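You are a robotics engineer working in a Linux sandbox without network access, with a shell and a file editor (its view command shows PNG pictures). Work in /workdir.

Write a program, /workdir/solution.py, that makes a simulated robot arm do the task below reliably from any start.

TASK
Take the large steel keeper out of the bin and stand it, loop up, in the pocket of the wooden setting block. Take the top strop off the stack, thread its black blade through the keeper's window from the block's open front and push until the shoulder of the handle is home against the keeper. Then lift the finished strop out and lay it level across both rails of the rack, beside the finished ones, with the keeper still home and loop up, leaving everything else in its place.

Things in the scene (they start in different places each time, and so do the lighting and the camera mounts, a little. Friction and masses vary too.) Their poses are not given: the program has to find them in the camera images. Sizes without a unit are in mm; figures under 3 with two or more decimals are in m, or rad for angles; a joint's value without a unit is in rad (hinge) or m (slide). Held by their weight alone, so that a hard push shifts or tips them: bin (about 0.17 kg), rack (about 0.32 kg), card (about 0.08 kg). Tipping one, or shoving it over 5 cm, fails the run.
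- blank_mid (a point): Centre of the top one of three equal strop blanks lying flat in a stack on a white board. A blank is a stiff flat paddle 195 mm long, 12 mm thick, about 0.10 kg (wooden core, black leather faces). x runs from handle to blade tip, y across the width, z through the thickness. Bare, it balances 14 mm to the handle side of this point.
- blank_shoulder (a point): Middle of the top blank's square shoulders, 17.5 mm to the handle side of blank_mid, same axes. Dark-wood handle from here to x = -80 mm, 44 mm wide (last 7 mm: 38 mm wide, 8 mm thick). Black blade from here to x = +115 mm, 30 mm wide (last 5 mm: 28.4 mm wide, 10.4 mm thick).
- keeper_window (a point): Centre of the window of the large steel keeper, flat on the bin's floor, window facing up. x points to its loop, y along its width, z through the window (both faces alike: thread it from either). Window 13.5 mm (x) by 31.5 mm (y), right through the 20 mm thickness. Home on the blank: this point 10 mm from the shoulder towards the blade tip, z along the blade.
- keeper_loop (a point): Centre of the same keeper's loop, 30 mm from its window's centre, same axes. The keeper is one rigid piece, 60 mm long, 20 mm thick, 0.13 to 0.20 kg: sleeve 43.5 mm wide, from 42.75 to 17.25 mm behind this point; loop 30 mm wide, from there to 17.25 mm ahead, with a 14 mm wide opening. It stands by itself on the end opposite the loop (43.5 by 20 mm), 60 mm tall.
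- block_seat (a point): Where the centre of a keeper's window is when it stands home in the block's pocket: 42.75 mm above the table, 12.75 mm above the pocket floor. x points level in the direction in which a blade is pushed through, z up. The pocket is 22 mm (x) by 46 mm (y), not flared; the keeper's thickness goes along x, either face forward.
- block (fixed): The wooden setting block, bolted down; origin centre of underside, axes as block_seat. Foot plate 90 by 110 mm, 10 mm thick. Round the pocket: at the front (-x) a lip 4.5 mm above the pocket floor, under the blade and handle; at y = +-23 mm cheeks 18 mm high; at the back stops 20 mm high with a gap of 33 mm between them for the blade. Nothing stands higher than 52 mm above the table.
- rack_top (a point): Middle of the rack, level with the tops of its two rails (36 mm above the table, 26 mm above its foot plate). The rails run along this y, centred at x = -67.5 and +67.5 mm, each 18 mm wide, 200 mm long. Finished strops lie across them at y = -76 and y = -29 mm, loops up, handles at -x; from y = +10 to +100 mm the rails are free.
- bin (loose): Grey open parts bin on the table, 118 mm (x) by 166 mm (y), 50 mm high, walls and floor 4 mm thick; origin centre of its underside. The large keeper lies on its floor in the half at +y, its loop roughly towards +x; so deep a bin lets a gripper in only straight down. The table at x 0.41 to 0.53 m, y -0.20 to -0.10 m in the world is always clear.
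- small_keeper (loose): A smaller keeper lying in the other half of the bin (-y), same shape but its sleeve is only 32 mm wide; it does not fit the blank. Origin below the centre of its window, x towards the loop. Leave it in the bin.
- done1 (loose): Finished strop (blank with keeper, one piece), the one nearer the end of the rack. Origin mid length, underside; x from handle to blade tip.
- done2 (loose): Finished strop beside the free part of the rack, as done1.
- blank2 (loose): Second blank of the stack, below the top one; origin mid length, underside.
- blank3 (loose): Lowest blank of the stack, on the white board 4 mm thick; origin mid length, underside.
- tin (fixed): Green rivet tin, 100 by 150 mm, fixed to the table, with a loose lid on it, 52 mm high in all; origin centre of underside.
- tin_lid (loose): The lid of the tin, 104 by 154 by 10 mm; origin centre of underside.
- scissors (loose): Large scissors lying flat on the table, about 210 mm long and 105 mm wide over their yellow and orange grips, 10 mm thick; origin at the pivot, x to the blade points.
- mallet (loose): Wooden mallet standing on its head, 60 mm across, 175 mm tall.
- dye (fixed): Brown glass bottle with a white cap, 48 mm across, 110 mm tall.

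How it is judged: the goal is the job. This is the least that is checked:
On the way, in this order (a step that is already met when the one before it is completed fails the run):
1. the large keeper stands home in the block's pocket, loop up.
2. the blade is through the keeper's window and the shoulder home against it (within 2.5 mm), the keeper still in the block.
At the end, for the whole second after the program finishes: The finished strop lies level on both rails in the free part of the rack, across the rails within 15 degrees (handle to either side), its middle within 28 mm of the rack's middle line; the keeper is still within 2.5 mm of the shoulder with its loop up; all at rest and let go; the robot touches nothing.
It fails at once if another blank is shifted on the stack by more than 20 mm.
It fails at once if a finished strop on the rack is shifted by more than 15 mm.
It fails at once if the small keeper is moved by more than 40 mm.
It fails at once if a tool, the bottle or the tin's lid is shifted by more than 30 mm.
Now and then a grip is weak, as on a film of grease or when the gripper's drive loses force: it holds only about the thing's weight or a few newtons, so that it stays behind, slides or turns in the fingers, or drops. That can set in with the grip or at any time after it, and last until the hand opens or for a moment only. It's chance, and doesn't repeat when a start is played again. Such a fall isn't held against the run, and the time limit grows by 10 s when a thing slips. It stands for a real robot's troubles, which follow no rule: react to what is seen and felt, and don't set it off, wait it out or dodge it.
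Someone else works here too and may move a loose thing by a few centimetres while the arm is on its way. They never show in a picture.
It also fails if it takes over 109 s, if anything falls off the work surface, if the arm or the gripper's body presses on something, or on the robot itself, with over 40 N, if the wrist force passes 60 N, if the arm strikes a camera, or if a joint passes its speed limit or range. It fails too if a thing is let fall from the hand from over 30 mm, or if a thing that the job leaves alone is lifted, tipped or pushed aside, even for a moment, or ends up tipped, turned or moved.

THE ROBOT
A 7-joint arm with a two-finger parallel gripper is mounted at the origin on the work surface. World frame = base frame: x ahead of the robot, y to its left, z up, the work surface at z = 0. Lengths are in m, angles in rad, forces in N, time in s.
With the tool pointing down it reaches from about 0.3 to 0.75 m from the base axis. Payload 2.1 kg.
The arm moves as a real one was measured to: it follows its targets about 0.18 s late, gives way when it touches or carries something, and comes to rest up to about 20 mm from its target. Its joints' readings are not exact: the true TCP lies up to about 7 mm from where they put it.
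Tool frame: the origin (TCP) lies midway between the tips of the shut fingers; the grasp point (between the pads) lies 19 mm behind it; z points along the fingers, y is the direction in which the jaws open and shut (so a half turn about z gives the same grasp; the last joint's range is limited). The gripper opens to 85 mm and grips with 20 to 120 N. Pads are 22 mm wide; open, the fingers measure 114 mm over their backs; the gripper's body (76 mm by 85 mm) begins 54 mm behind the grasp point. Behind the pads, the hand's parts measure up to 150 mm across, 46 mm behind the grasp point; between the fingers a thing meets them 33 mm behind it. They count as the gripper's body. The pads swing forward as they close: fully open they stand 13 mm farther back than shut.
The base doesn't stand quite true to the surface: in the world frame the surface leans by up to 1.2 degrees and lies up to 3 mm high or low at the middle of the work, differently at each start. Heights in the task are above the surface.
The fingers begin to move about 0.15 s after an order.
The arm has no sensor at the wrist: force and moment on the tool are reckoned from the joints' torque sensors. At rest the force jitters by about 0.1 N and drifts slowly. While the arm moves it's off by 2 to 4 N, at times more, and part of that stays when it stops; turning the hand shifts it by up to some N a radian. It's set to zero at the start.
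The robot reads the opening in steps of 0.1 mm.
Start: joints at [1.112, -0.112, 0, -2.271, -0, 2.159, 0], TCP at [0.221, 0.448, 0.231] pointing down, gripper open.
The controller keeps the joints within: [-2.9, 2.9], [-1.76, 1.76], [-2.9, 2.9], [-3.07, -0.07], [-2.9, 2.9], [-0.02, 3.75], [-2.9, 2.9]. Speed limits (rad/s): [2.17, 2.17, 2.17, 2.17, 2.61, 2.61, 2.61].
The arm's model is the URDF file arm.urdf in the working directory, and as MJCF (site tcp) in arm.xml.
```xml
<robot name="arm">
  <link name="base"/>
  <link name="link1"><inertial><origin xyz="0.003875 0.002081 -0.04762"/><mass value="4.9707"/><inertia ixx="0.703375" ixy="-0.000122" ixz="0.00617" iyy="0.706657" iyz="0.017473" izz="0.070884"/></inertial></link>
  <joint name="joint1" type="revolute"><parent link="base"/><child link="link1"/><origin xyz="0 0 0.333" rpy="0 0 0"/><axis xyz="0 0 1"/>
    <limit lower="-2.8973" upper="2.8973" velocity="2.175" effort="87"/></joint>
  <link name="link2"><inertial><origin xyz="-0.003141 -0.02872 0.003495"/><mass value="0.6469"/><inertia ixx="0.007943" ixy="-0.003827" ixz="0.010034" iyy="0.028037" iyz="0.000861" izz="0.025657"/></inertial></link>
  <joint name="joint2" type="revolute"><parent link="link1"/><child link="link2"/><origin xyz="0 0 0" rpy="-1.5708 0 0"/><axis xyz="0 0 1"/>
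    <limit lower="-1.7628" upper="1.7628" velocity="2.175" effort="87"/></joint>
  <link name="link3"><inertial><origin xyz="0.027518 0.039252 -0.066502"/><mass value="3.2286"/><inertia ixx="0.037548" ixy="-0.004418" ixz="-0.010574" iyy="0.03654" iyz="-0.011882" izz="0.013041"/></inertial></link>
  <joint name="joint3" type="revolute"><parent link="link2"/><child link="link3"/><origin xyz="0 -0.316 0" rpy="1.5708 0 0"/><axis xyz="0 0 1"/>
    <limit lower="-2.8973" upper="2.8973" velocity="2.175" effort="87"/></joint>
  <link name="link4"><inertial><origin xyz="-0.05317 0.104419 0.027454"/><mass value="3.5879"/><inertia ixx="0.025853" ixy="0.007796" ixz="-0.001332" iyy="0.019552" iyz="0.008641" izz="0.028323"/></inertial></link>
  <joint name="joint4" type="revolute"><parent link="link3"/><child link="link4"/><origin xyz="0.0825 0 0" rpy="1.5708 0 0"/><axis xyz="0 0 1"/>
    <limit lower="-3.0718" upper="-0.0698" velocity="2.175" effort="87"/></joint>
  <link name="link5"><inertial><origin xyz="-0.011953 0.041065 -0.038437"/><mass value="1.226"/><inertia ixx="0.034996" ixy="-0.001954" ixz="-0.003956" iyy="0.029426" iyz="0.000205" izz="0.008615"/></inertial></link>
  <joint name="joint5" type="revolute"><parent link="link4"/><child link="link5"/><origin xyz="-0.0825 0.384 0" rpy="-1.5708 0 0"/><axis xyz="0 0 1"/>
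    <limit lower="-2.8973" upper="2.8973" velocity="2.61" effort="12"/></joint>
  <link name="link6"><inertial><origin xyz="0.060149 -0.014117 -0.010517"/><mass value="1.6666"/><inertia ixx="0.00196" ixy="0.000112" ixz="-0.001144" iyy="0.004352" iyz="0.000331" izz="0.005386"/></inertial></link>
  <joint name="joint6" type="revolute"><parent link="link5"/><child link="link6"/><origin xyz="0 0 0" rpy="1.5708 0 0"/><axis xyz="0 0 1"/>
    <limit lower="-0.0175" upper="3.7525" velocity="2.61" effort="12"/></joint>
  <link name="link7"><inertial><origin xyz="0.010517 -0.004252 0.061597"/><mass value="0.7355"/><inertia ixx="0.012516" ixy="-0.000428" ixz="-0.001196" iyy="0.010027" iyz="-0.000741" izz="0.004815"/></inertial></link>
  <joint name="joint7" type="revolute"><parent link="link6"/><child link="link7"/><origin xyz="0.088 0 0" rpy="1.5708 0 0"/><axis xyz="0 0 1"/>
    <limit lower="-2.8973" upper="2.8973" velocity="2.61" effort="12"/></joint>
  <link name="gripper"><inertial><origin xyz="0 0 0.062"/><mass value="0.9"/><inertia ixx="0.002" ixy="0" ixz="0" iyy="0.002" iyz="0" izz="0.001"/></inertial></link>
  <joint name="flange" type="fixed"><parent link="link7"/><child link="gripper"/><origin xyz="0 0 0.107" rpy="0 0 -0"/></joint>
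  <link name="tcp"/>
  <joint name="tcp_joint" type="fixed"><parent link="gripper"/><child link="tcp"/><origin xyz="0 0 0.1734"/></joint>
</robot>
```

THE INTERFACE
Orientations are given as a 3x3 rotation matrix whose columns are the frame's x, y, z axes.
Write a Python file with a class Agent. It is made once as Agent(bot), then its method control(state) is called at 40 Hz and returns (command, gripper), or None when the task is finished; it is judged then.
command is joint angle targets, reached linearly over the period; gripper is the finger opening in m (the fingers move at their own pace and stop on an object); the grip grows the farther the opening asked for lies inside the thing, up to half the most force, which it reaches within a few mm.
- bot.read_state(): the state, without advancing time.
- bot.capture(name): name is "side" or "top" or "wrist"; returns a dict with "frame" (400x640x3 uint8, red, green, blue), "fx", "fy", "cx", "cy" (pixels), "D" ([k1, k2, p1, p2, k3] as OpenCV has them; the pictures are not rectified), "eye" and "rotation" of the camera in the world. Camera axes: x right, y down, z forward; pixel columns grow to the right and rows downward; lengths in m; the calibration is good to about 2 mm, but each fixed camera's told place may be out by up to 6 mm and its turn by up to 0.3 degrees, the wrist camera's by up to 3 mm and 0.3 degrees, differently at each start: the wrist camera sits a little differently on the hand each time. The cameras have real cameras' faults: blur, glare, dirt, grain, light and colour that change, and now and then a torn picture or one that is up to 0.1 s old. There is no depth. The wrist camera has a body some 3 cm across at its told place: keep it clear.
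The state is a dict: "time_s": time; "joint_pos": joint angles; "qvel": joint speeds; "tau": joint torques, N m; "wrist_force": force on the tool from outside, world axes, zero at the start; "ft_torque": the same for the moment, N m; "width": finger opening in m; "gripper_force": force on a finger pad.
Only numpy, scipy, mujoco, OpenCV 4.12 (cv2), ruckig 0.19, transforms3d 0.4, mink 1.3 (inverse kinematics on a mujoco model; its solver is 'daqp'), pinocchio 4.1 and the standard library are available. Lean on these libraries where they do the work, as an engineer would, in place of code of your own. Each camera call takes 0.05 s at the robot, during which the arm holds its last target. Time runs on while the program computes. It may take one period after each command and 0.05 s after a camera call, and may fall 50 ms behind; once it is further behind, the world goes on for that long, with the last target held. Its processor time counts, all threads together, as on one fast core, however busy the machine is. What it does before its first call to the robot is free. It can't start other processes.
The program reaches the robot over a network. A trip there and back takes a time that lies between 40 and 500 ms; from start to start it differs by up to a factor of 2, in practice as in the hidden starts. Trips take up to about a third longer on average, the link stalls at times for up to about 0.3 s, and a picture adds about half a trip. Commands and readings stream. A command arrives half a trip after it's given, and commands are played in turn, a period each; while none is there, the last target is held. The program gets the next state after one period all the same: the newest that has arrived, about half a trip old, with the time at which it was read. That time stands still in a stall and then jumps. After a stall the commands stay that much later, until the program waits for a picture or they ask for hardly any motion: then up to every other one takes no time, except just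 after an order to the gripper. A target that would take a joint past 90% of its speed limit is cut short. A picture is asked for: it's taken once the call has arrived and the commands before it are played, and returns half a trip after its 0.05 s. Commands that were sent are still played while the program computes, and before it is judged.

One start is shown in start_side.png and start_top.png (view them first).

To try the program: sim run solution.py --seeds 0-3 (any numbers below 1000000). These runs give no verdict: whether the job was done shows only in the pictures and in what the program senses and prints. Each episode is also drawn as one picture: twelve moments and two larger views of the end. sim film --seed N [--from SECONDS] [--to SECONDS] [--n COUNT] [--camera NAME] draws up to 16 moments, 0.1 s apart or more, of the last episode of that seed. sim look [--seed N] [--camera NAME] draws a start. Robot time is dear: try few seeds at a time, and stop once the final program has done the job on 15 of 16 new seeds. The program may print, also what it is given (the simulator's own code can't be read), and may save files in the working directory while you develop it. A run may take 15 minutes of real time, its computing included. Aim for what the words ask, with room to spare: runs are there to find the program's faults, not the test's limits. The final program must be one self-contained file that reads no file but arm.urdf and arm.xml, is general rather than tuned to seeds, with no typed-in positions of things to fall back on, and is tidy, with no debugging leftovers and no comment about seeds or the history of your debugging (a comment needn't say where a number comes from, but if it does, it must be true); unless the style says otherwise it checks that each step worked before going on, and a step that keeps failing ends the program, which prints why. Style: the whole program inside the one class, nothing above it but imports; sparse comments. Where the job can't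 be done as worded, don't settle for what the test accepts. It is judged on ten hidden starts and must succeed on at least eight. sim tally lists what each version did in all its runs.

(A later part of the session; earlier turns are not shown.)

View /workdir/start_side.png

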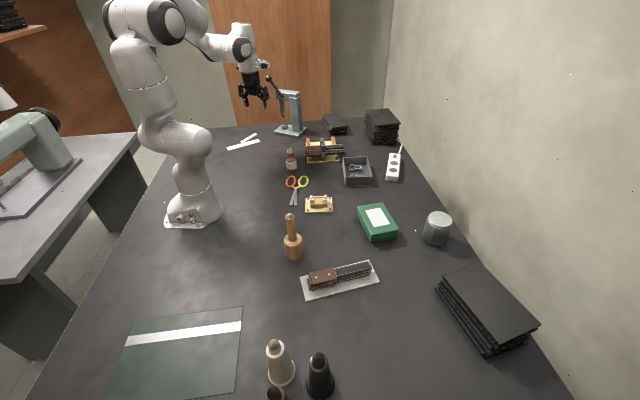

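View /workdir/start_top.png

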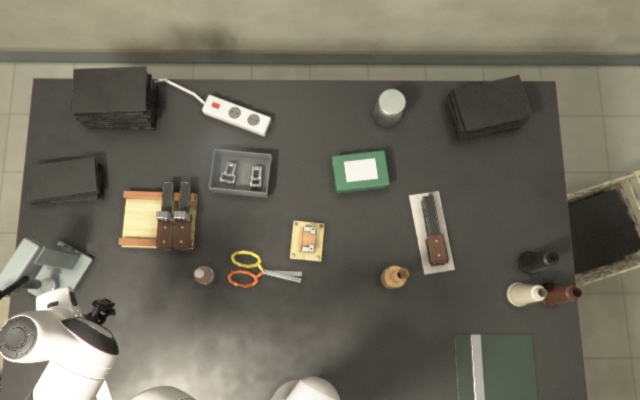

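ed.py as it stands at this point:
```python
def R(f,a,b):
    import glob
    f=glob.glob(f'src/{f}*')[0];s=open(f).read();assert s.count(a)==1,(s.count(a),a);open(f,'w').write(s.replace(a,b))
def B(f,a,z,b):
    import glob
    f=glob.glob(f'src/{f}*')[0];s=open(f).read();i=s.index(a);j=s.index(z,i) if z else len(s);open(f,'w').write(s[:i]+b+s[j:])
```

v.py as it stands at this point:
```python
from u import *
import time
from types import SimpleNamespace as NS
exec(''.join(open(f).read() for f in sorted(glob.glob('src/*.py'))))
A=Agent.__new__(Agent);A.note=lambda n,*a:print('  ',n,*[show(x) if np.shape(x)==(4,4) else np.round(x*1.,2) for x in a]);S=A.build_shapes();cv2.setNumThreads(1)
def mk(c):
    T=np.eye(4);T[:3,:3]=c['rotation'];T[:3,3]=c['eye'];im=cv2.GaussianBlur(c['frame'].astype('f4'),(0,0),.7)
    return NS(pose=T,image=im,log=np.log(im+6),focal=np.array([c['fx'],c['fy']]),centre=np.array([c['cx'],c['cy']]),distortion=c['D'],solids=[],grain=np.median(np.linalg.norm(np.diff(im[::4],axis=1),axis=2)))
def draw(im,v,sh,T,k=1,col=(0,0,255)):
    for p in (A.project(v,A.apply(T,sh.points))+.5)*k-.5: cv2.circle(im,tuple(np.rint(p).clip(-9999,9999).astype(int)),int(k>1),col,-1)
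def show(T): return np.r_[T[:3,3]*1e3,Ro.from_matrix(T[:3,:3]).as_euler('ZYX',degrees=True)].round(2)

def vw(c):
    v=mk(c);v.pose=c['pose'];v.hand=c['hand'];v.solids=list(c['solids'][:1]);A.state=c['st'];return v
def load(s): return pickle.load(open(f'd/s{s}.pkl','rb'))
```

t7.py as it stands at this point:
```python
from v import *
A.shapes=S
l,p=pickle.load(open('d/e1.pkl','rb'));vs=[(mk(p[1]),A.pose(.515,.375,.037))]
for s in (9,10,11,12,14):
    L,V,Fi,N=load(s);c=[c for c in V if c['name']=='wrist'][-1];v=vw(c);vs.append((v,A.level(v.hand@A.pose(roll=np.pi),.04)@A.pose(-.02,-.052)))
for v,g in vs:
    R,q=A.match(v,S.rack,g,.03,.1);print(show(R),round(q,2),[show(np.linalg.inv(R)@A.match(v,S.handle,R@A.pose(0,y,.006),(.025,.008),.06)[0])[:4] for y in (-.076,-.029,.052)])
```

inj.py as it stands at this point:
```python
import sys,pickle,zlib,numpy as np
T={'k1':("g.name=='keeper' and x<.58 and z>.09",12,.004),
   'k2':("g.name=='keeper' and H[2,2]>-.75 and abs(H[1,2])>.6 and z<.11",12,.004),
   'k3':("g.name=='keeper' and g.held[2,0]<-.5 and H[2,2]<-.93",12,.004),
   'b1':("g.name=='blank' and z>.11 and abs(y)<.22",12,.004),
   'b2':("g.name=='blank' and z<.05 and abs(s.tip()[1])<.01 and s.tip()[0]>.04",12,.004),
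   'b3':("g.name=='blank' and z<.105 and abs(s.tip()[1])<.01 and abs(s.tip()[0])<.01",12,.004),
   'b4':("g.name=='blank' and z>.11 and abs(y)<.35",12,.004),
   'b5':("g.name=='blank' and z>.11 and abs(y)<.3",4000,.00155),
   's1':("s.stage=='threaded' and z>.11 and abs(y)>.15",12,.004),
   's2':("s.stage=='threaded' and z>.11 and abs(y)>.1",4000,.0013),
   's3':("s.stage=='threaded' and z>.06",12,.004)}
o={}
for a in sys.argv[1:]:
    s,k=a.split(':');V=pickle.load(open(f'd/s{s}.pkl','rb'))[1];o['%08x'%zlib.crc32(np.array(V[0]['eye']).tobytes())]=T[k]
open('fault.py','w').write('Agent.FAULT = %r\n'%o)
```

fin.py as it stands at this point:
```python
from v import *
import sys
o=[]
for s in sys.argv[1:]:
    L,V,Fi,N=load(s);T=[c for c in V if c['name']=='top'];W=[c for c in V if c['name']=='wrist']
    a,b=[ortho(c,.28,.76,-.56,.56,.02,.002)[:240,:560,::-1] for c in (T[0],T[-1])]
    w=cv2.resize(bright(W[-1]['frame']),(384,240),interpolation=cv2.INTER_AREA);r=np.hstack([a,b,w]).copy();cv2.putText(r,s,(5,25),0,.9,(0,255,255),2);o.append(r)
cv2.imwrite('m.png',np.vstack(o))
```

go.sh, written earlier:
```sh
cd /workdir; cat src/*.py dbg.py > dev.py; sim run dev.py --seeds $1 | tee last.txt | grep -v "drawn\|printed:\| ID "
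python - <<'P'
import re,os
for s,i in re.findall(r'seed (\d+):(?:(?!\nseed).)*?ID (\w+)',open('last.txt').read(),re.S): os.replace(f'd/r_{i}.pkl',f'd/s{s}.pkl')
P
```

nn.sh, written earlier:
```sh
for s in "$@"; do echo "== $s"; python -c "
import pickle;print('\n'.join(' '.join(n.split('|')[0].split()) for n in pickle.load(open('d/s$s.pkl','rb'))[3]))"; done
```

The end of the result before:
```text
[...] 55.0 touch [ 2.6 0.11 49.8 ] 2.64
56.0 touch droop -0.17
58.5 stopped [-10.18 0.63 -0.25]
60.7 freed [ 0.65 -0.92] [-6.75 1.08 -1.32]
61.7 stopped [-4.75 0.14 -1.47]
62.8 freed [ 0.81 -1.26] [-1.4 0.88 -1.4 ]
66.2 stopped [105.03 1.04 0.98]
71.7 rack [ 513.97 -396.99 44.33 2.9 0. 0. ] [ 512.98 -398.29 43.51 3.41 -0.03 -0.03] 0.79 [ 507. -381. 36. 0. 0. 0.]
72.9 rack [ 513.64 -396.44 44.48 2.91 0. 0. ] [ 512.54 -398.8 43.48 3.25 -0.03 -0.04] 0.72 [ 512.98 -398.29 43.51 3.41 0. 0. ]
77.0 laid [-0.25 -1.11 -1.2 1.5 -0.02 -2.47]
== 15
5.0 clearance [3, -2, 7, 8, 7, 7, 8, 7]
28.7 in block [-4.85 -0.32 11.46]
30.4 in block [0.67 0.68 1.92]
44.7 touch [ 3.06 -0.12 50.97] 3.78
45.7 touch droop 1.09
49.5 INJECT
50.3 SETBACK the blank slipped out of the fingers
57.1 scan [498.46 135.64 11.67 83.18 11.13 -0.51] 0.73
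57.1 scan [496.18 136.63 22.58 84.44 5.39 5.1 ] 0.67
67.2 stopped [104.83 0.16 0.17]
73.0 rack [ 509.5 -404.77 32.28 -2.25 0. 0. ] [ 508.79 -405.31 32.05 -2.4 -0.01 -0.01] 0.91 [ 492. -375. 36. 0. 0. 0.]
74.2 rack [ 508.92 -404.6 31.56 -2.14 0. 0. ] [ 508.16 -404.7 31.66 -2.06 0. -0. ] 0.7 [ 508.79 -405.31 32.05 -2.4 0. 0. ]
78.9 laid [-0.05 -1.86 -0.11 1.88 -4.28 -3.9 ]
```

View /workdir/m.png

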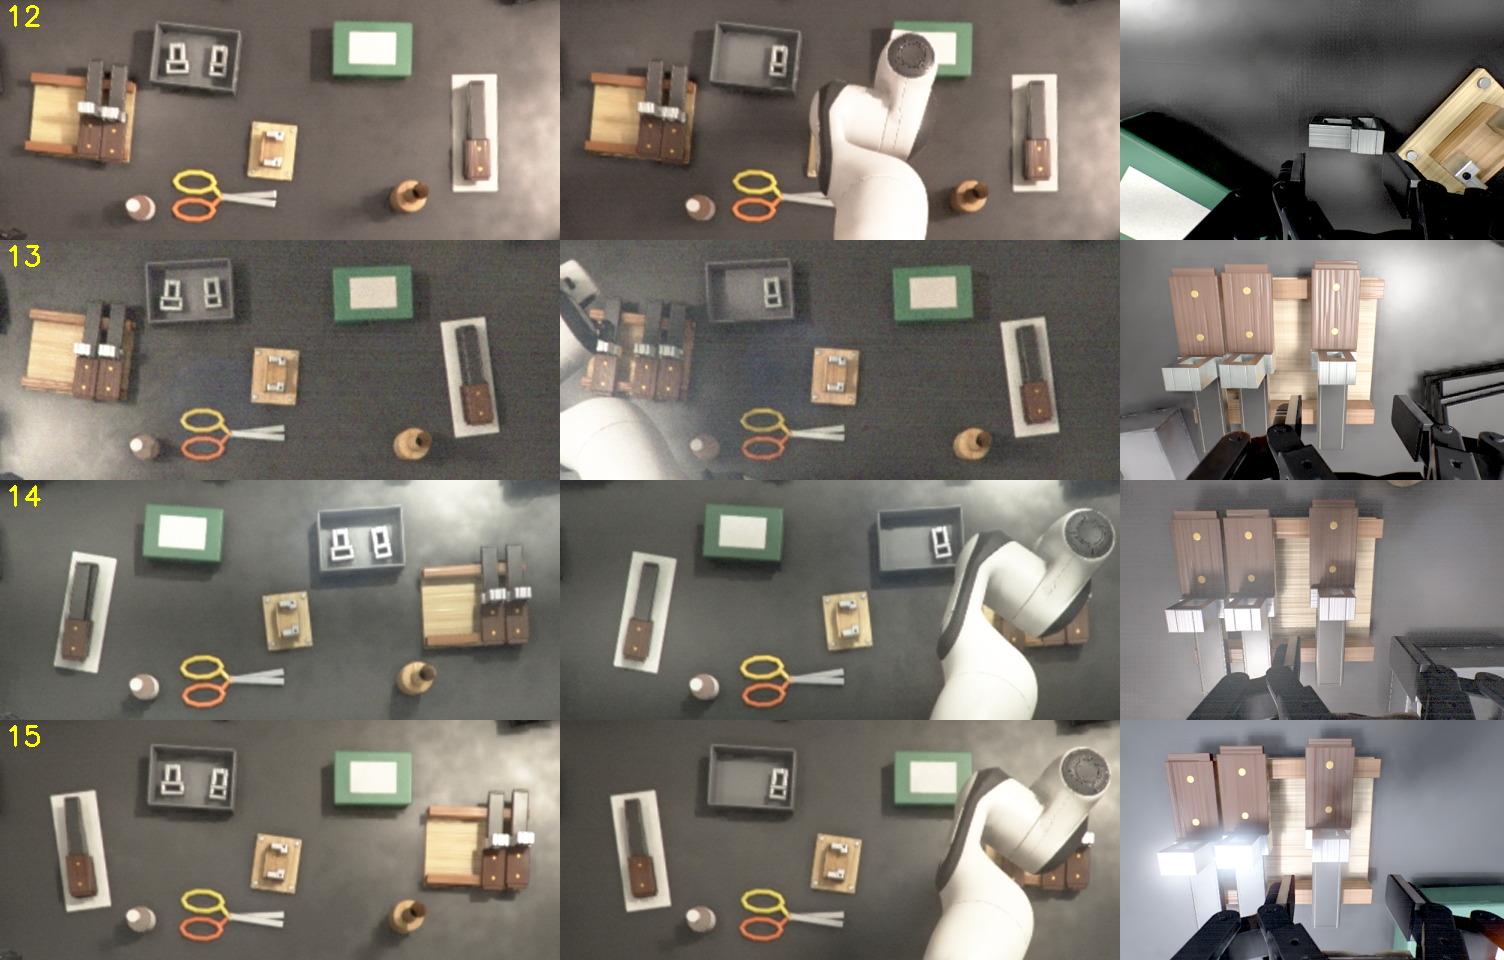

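```bash
cd /workdir; python - <<'E'
from ed import *
R(3,"        throat = [[",'''        # On its narrow side the keeper tips over until the loop's end touches down.
        flank = [self.apply(self.pose(pitch=0.193), rect(x0, x1, -9.75, 9.75, z))
                 for x0, x1, z in ((-12.5, 12.5, 21.75), (-6.75, 6.75, 21.75), (13, 47, 15))]
        throat = [[''')
R(3,"            throat=self","            flank=self.shape(flank, spacing=1.5),\n            throat=self")
B(3,"        height = shape.points[0, 2]","        rim = int(",'''        on_face = abs(shape.points[:, 2] - shape.points[0, 2]) < 0.02
        points, tangents = shape.points[on_face], shape.tangents[on_face]
''')
R(3,"np.full_like(x, height)","np.full_like(x, points[:, 2].mean())")
R(3,"tints=[(-72, 72, 0, 96, 0.5), (-90, -25, -95, 0, 0.3), (-72, 72, 106, 130, -0.3)]))","tints=[(-74, 74, 0, 98, 0.5), (-76, -8, -97, 0, 0.4), (-74, 74, 106, 125, -0.2),\n                                   (-76, -8, -130, -108, -0.2)]))")
B(4,"        self.keeper = self.bin @","        self.calibrate_mount",'''        in_bin = self.pose(-0.017, 0.04, 0.014)
        yield from self.move(self.bin @ in_bin @ self.down(0.05, 0, 0.1))
        bin_view = yield from self.look()
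        self.update_bin(bin_view)
        keeper, share = self.match(bin_view, shapes.keeper, self.bin @ in_bin, 0.04, 0.7)
        self.note("locate", keeper, share)  #D
        self.keeper = self.bin @ in_bin
''')
R(4,"yield from self.handle_keeper(keeper)","yield from self.handle_keeper(keeper if share > 0.55 else None)")
B(4,"            keeper, shape = yield from self.scan(","        if shape is self.shapes.crown:\n            if np.cos",'''            keeper, shape = yield from self.scan(self.keeper, [
                (shape, 0.012, 0.65), (shape, 0.045, 0.68), (self.shapes.crown, 0.013, 0.75), (self.shapes.flank, 0.024, 0.7)])
        if shape is self.shapes.flank:
            yield from self.topple_keeper(keeper)
            return
''')
R(4,"    def lay_keeper(",'''    def topple_keeper(self, flank):
        """Set a keeper that lies on its narrow side down aslant, so that it tips onto its face."""
        self.opening = 0.036
        grasp = self.down(0.018, 0, -0.001, np.pi * (np.cos(self.heading(flank)) < 0))
        yield from self.pick(self.shapes.flank, self.level(flank), grasp, 0.045, 0.02, 1.6)
        spot = self.pose(*self.CLEAR_SPOT, self.block[2, 3] + 0.045, roll=-0.6) @ self.down(0.018)
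        yield from self.travel(spot, 0.105)
        yield from self.lower(0.02)
        yield from self.release(0.065)
        yield from self.move(self.target @ self.pose(z=-0.05), learn=False)

    def lay_keeper(''')
R(4,"        if shape is self.shapes.crown:\n            at_bin","        if shape is not self.shapes.keeper:\n            at_bin")
R(4,"found[2, 2] < 0.99 or abs(found[2, 3] - 0.013) > 0.015","found[2, 2] < 0.98 or abs(found[2, 3] - 0.02) > 0.02")
R(4,"abs(x) < 0.035 and -0.01 < y < 0.06","abs(x) < 0.045 and -0.01 < y < 0.07")
E
cat > t7.py <<'E'
from v import *
A.shapes=S
T={3:(524,381),5:(484,-398),6:(531,-395),9:(515,-393),10:(507,396),11:(487,-392),12:(531,394),13:(531,398),14:(513,-398),15:(508,-405)}
for s in T:
    L,V,Fi,N=load(s);v=mk(V[0]);f=lambda sh,z,y:A.search(v,sh,A.pose(.54,0,z),(.2,.5),y+np.arange(-.36,.37,.06),.003)
    r=f(S.rack,.036,0);b=f(S.block,0,-1.57);print(s,show(r[0])[:2]-T[s],round(r[1],2),show(b[0])[:4]-show(Fi[0][3][0])[:4],round(b[1],2))
L,V,Fi,N=load(12)
for c in V:
    if c['name']=='wrist' and 33<c['st']['time_s']<50:
        r=A.match(vw(c),S.flank,A.pose(*c['hand'][:2,3],.025),(.13,.18),np.pi,A.FALLEN,.0025);print(show(r[0]),r[1])
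E
python t7.py; python inj.py 12:k3 13:s3 14:b5 15:s2;sh go.sh 12-15; sh nn.sh 12 13 14 15 | grep "==\|droop\|stopped\|freed\|SETB\|in block\|laid\|scan\|False\|INJ\|gap"; python fin.py 12 13 14 15
```

View /workdir/m.png

```text
3 [-26. -15.] 1.29 [-2.08 -0.6   1.5   1.47] 1.08
5 [-10.  14.] 1.48 [-1.95  2.52  1.1  -0.15] 1.09
6 [18.  2.] 1.25 [-5.46  1.79 -4.42 -1.82] 1.08
9 [ 4. 18.] 1.02 [ 2.78  4.1   0.31 -1.91] 0.82
10 [-6.  3.] 1.19 [-8.55  6.01 -0.08 -1.4 ] 1.08
11 [-7.  5.] 1.03 [-15.13   1.05   3.55   0.74] 0.82
12 [-3.  5.] 1.42 [-2.39  8.2  -1.13 -1.78] 1.1
13 [3. 7.] 1.25 [ 2.59  5.1  -1.8   0.16] 1.13
14 [-3. 11.] 1.52 [-9.57  9.83  0.68  0.24] 1.11
15 [-19.  21.] 1.48 [-5.95  9.02  0.86  0.49] 1.17
[507.96 -87.35  36.41 -55.82  -1.72  -0.23] 0.73255813
[617.75 105.03  24.54  -4.49 -10.43  -1.44] 0.69578576
[505.45  42.86   5.06 -92.47   2.92   2.88] 0.51744187
[440.87 280.61  49.2    3.07  14.41  15.8 ] 0.39240855
[508.33 -89.25  29.1  -58.06  -4.41   2.89] 0.86627907
[508.4  -87.3   35.41 -56.08  -1.84   0.49] 0.70348835
[509.21 -87.35  29.68 -56.85  -3.4    1.45] 0.93333334
[509.31 -87.32  29.36 -56.98  -3.71   1.52] 0.93491125
seed 12: ran (91.47 s, 3.62 s of it while the program computed)
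  peaks (forces smoothed over 0.04 s; joint_speed as a share of its limit): {'wrist_N': 16.15, 'joint_speed': 0.76}
    At 24.7 s: the keeper slipped out of the fingers.
    The finished strop lies on the rack.
seed 13: ran (108.42 s, 3.63 s of it while the program computed)
  peaks (forces smoothed over 0.04 s; joint_speed as a share of its limit): {'wrist_N': 13.34, 'joint_speed': 0.75}
    At 25.6 s: the grip weakened as the part was lifted.
    At 64.1 s: the grip on the blank gave way.
    At 64.6 s: the blank slipped out of the fingers.
    At 80.0 s: the strop has moved in the fingers.
    The finished strop lies on the rack.
seed 14: ran (78.77 s, 2.82 s of it while the program computed)
  peaks (forces smoothed over 0.04 s; joint_speed as a share of its limit): {'wrist_N': 14.7, 'joint_speed': 0.81}
    At 40.3 s: the grip on the blank gave way.
    The finished strop lies on the rack.
seed 15: ran (88.21 s, 2.93 s of it while the program computed)
  peaks (forces smoothed over 0.04 s; joint_speed as a share of its limit): {'wrist_N': 14.25, 'joint_speed': 0.74}
    At 41.5 s: the grip weakened as the part was lifted.
    At 60.8 s: the grip on the blank gave way.
    The finished strop lies on the rack.
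4 run
== 12
24.0 INJECT
24.7 SETBACK the keeper slipped out of the fingers
29.2 scan [ 485.01 -106.31 16.08 -62.05 -2.68 -0.81] 0.92
29.2 scan [ 484.9 -106.19 16.59 -62.05 -2.32 -1.08] 0.93
29.2 scan [ 483.42 -116.51 37.03 -152.64 -3.16 -5.12] 0.75
29.2 scan [484.55 -98.12 33.62 -62.01 -7.39 -1.75] 0.62
38.6 in hand [ -29.09 0.01 -1.26 -0. -0.76 -180. ] 0.74 False
54.1 in block [-5.06 -0.02 11.02]
55.8 in block [0.83 0.89 1.81]
72.7 touch droop 1.68
78.3 stopped [103.69 0.4 1.01]
78.9 gap [11.77 0.3 -0.41 1.21 0.01 -0.2 ] 0.64
83.3 gap [ 9.93 0.09 -0.52 -0.19 -0. -0.15] 0.73
84.6 gap [10.9 -0.01 -0.44 0.16 0. 0.01] 0.71
89.2 laid [ 2.86 -1.19 -1.6 1.52 -3.23 4.38]
89.2 gap [ 9.11 -0.5 -0.39 0.16 -0.07 -0.15] 0.86
== 13
25.6 SETBACK the grip weakened as the part was lifted
36.1 in block [-5.15 -0.12 10.55]
37.8 in block [0.84 0.87 1.71]
55.3 touch droop 3.08
61.6 stopped [104.81 -0.9 -0.32]
62.3 gap [10.56 0.48 -0.49 -0.79 -0.01 -0.02] 0.66
63.7 INJECT
64.1 SETBACK the grip on the blank gave way
64.6 SETBACK the blank slipped out of the fingers
69.4 scan [495.3 125.41 4.36 86.75 15.61 0.4 ] 0.88
69.4 scan [490.09 127.03 30.36 89.58 1.68 9.32] 0.59
80.0 SETBACK the strop has moved in the fingers
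97.8 gap [11.08 -0.64 -0.5 -0.51 0. 0.29] 0.72
99.1 gap [12.25 -0.33 -0.48 -0.26 -0. 0.29] 0.73
106.0 laid [ 1.07 -0.04 -2.71 -0.48 0.67 0.86]
106.0 gap [10.34 -1.21 -0.5 -0.41 -0. 0.26] 0.83
== 14
27.4 in block [-5.03 -0.1 11.3 ]
29.1 in block [-1.1 1.79 2.52]
40.0 INJECT
40.3 SETBACK the grip on the blank gave way
41.9 in hand [ 18.54 -0.79 -3.78 0.02 -1.33 179.97] 0.82 False
59.8 touch droop 2.57
65.7 stopped [105.44 0.56 -0.16]
66.2 gap [10.86 -0.49 -0.54 -0.47 -0. 0.2 ] 0.75
71.3 gap [ 9.85 -0.46 -0.51 -0.76 0. 0.29] 0.7
72.5 gap [ 9.74 -0.64 -0.55 -0.92 0. 0.33] 0.72
76.6 laid [-1.28 -2.63 -0.29 -0.06 0.75 -9.56]
76.6 gap [ 9.3 0.23 -0.7 0.15 -0.01 -0.3 ] 0.72
== 15
28.9 in block [-5.11 -0.37 11.23]
30.6 in block [-1.29 0.75 2.18]
41.5 SETBACK the grip weakened as the part was lifted
51.6 touch droop 1.07
56.9 stopped [103.97 -0.16 0.88]
57.4 gap [10.79 0.1 -0.61 -0.79 -0. 0.07] 0.73
60.5 INJECT
60.8 SETBACK the grip on the blank gave way
62.4 in hand [ 18.64 -0.11 -6.65 0.04 2.68 -179.99] 0.95 False
80.1 gap [10.56 -0.93 -0.63 -0.8 -0. 0.34] 0.72
81.4 gap [10.53 -0.89 -0.61 -1.09 -0. 0.4 ] 0.75
86.0 laid [ 0.21 -2.42 -0.98 2.81 -1.95 -3.21]
86.0 gap [10.68 -0.59 -0.51 0.21 -0.01 0.51] 0.9
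```

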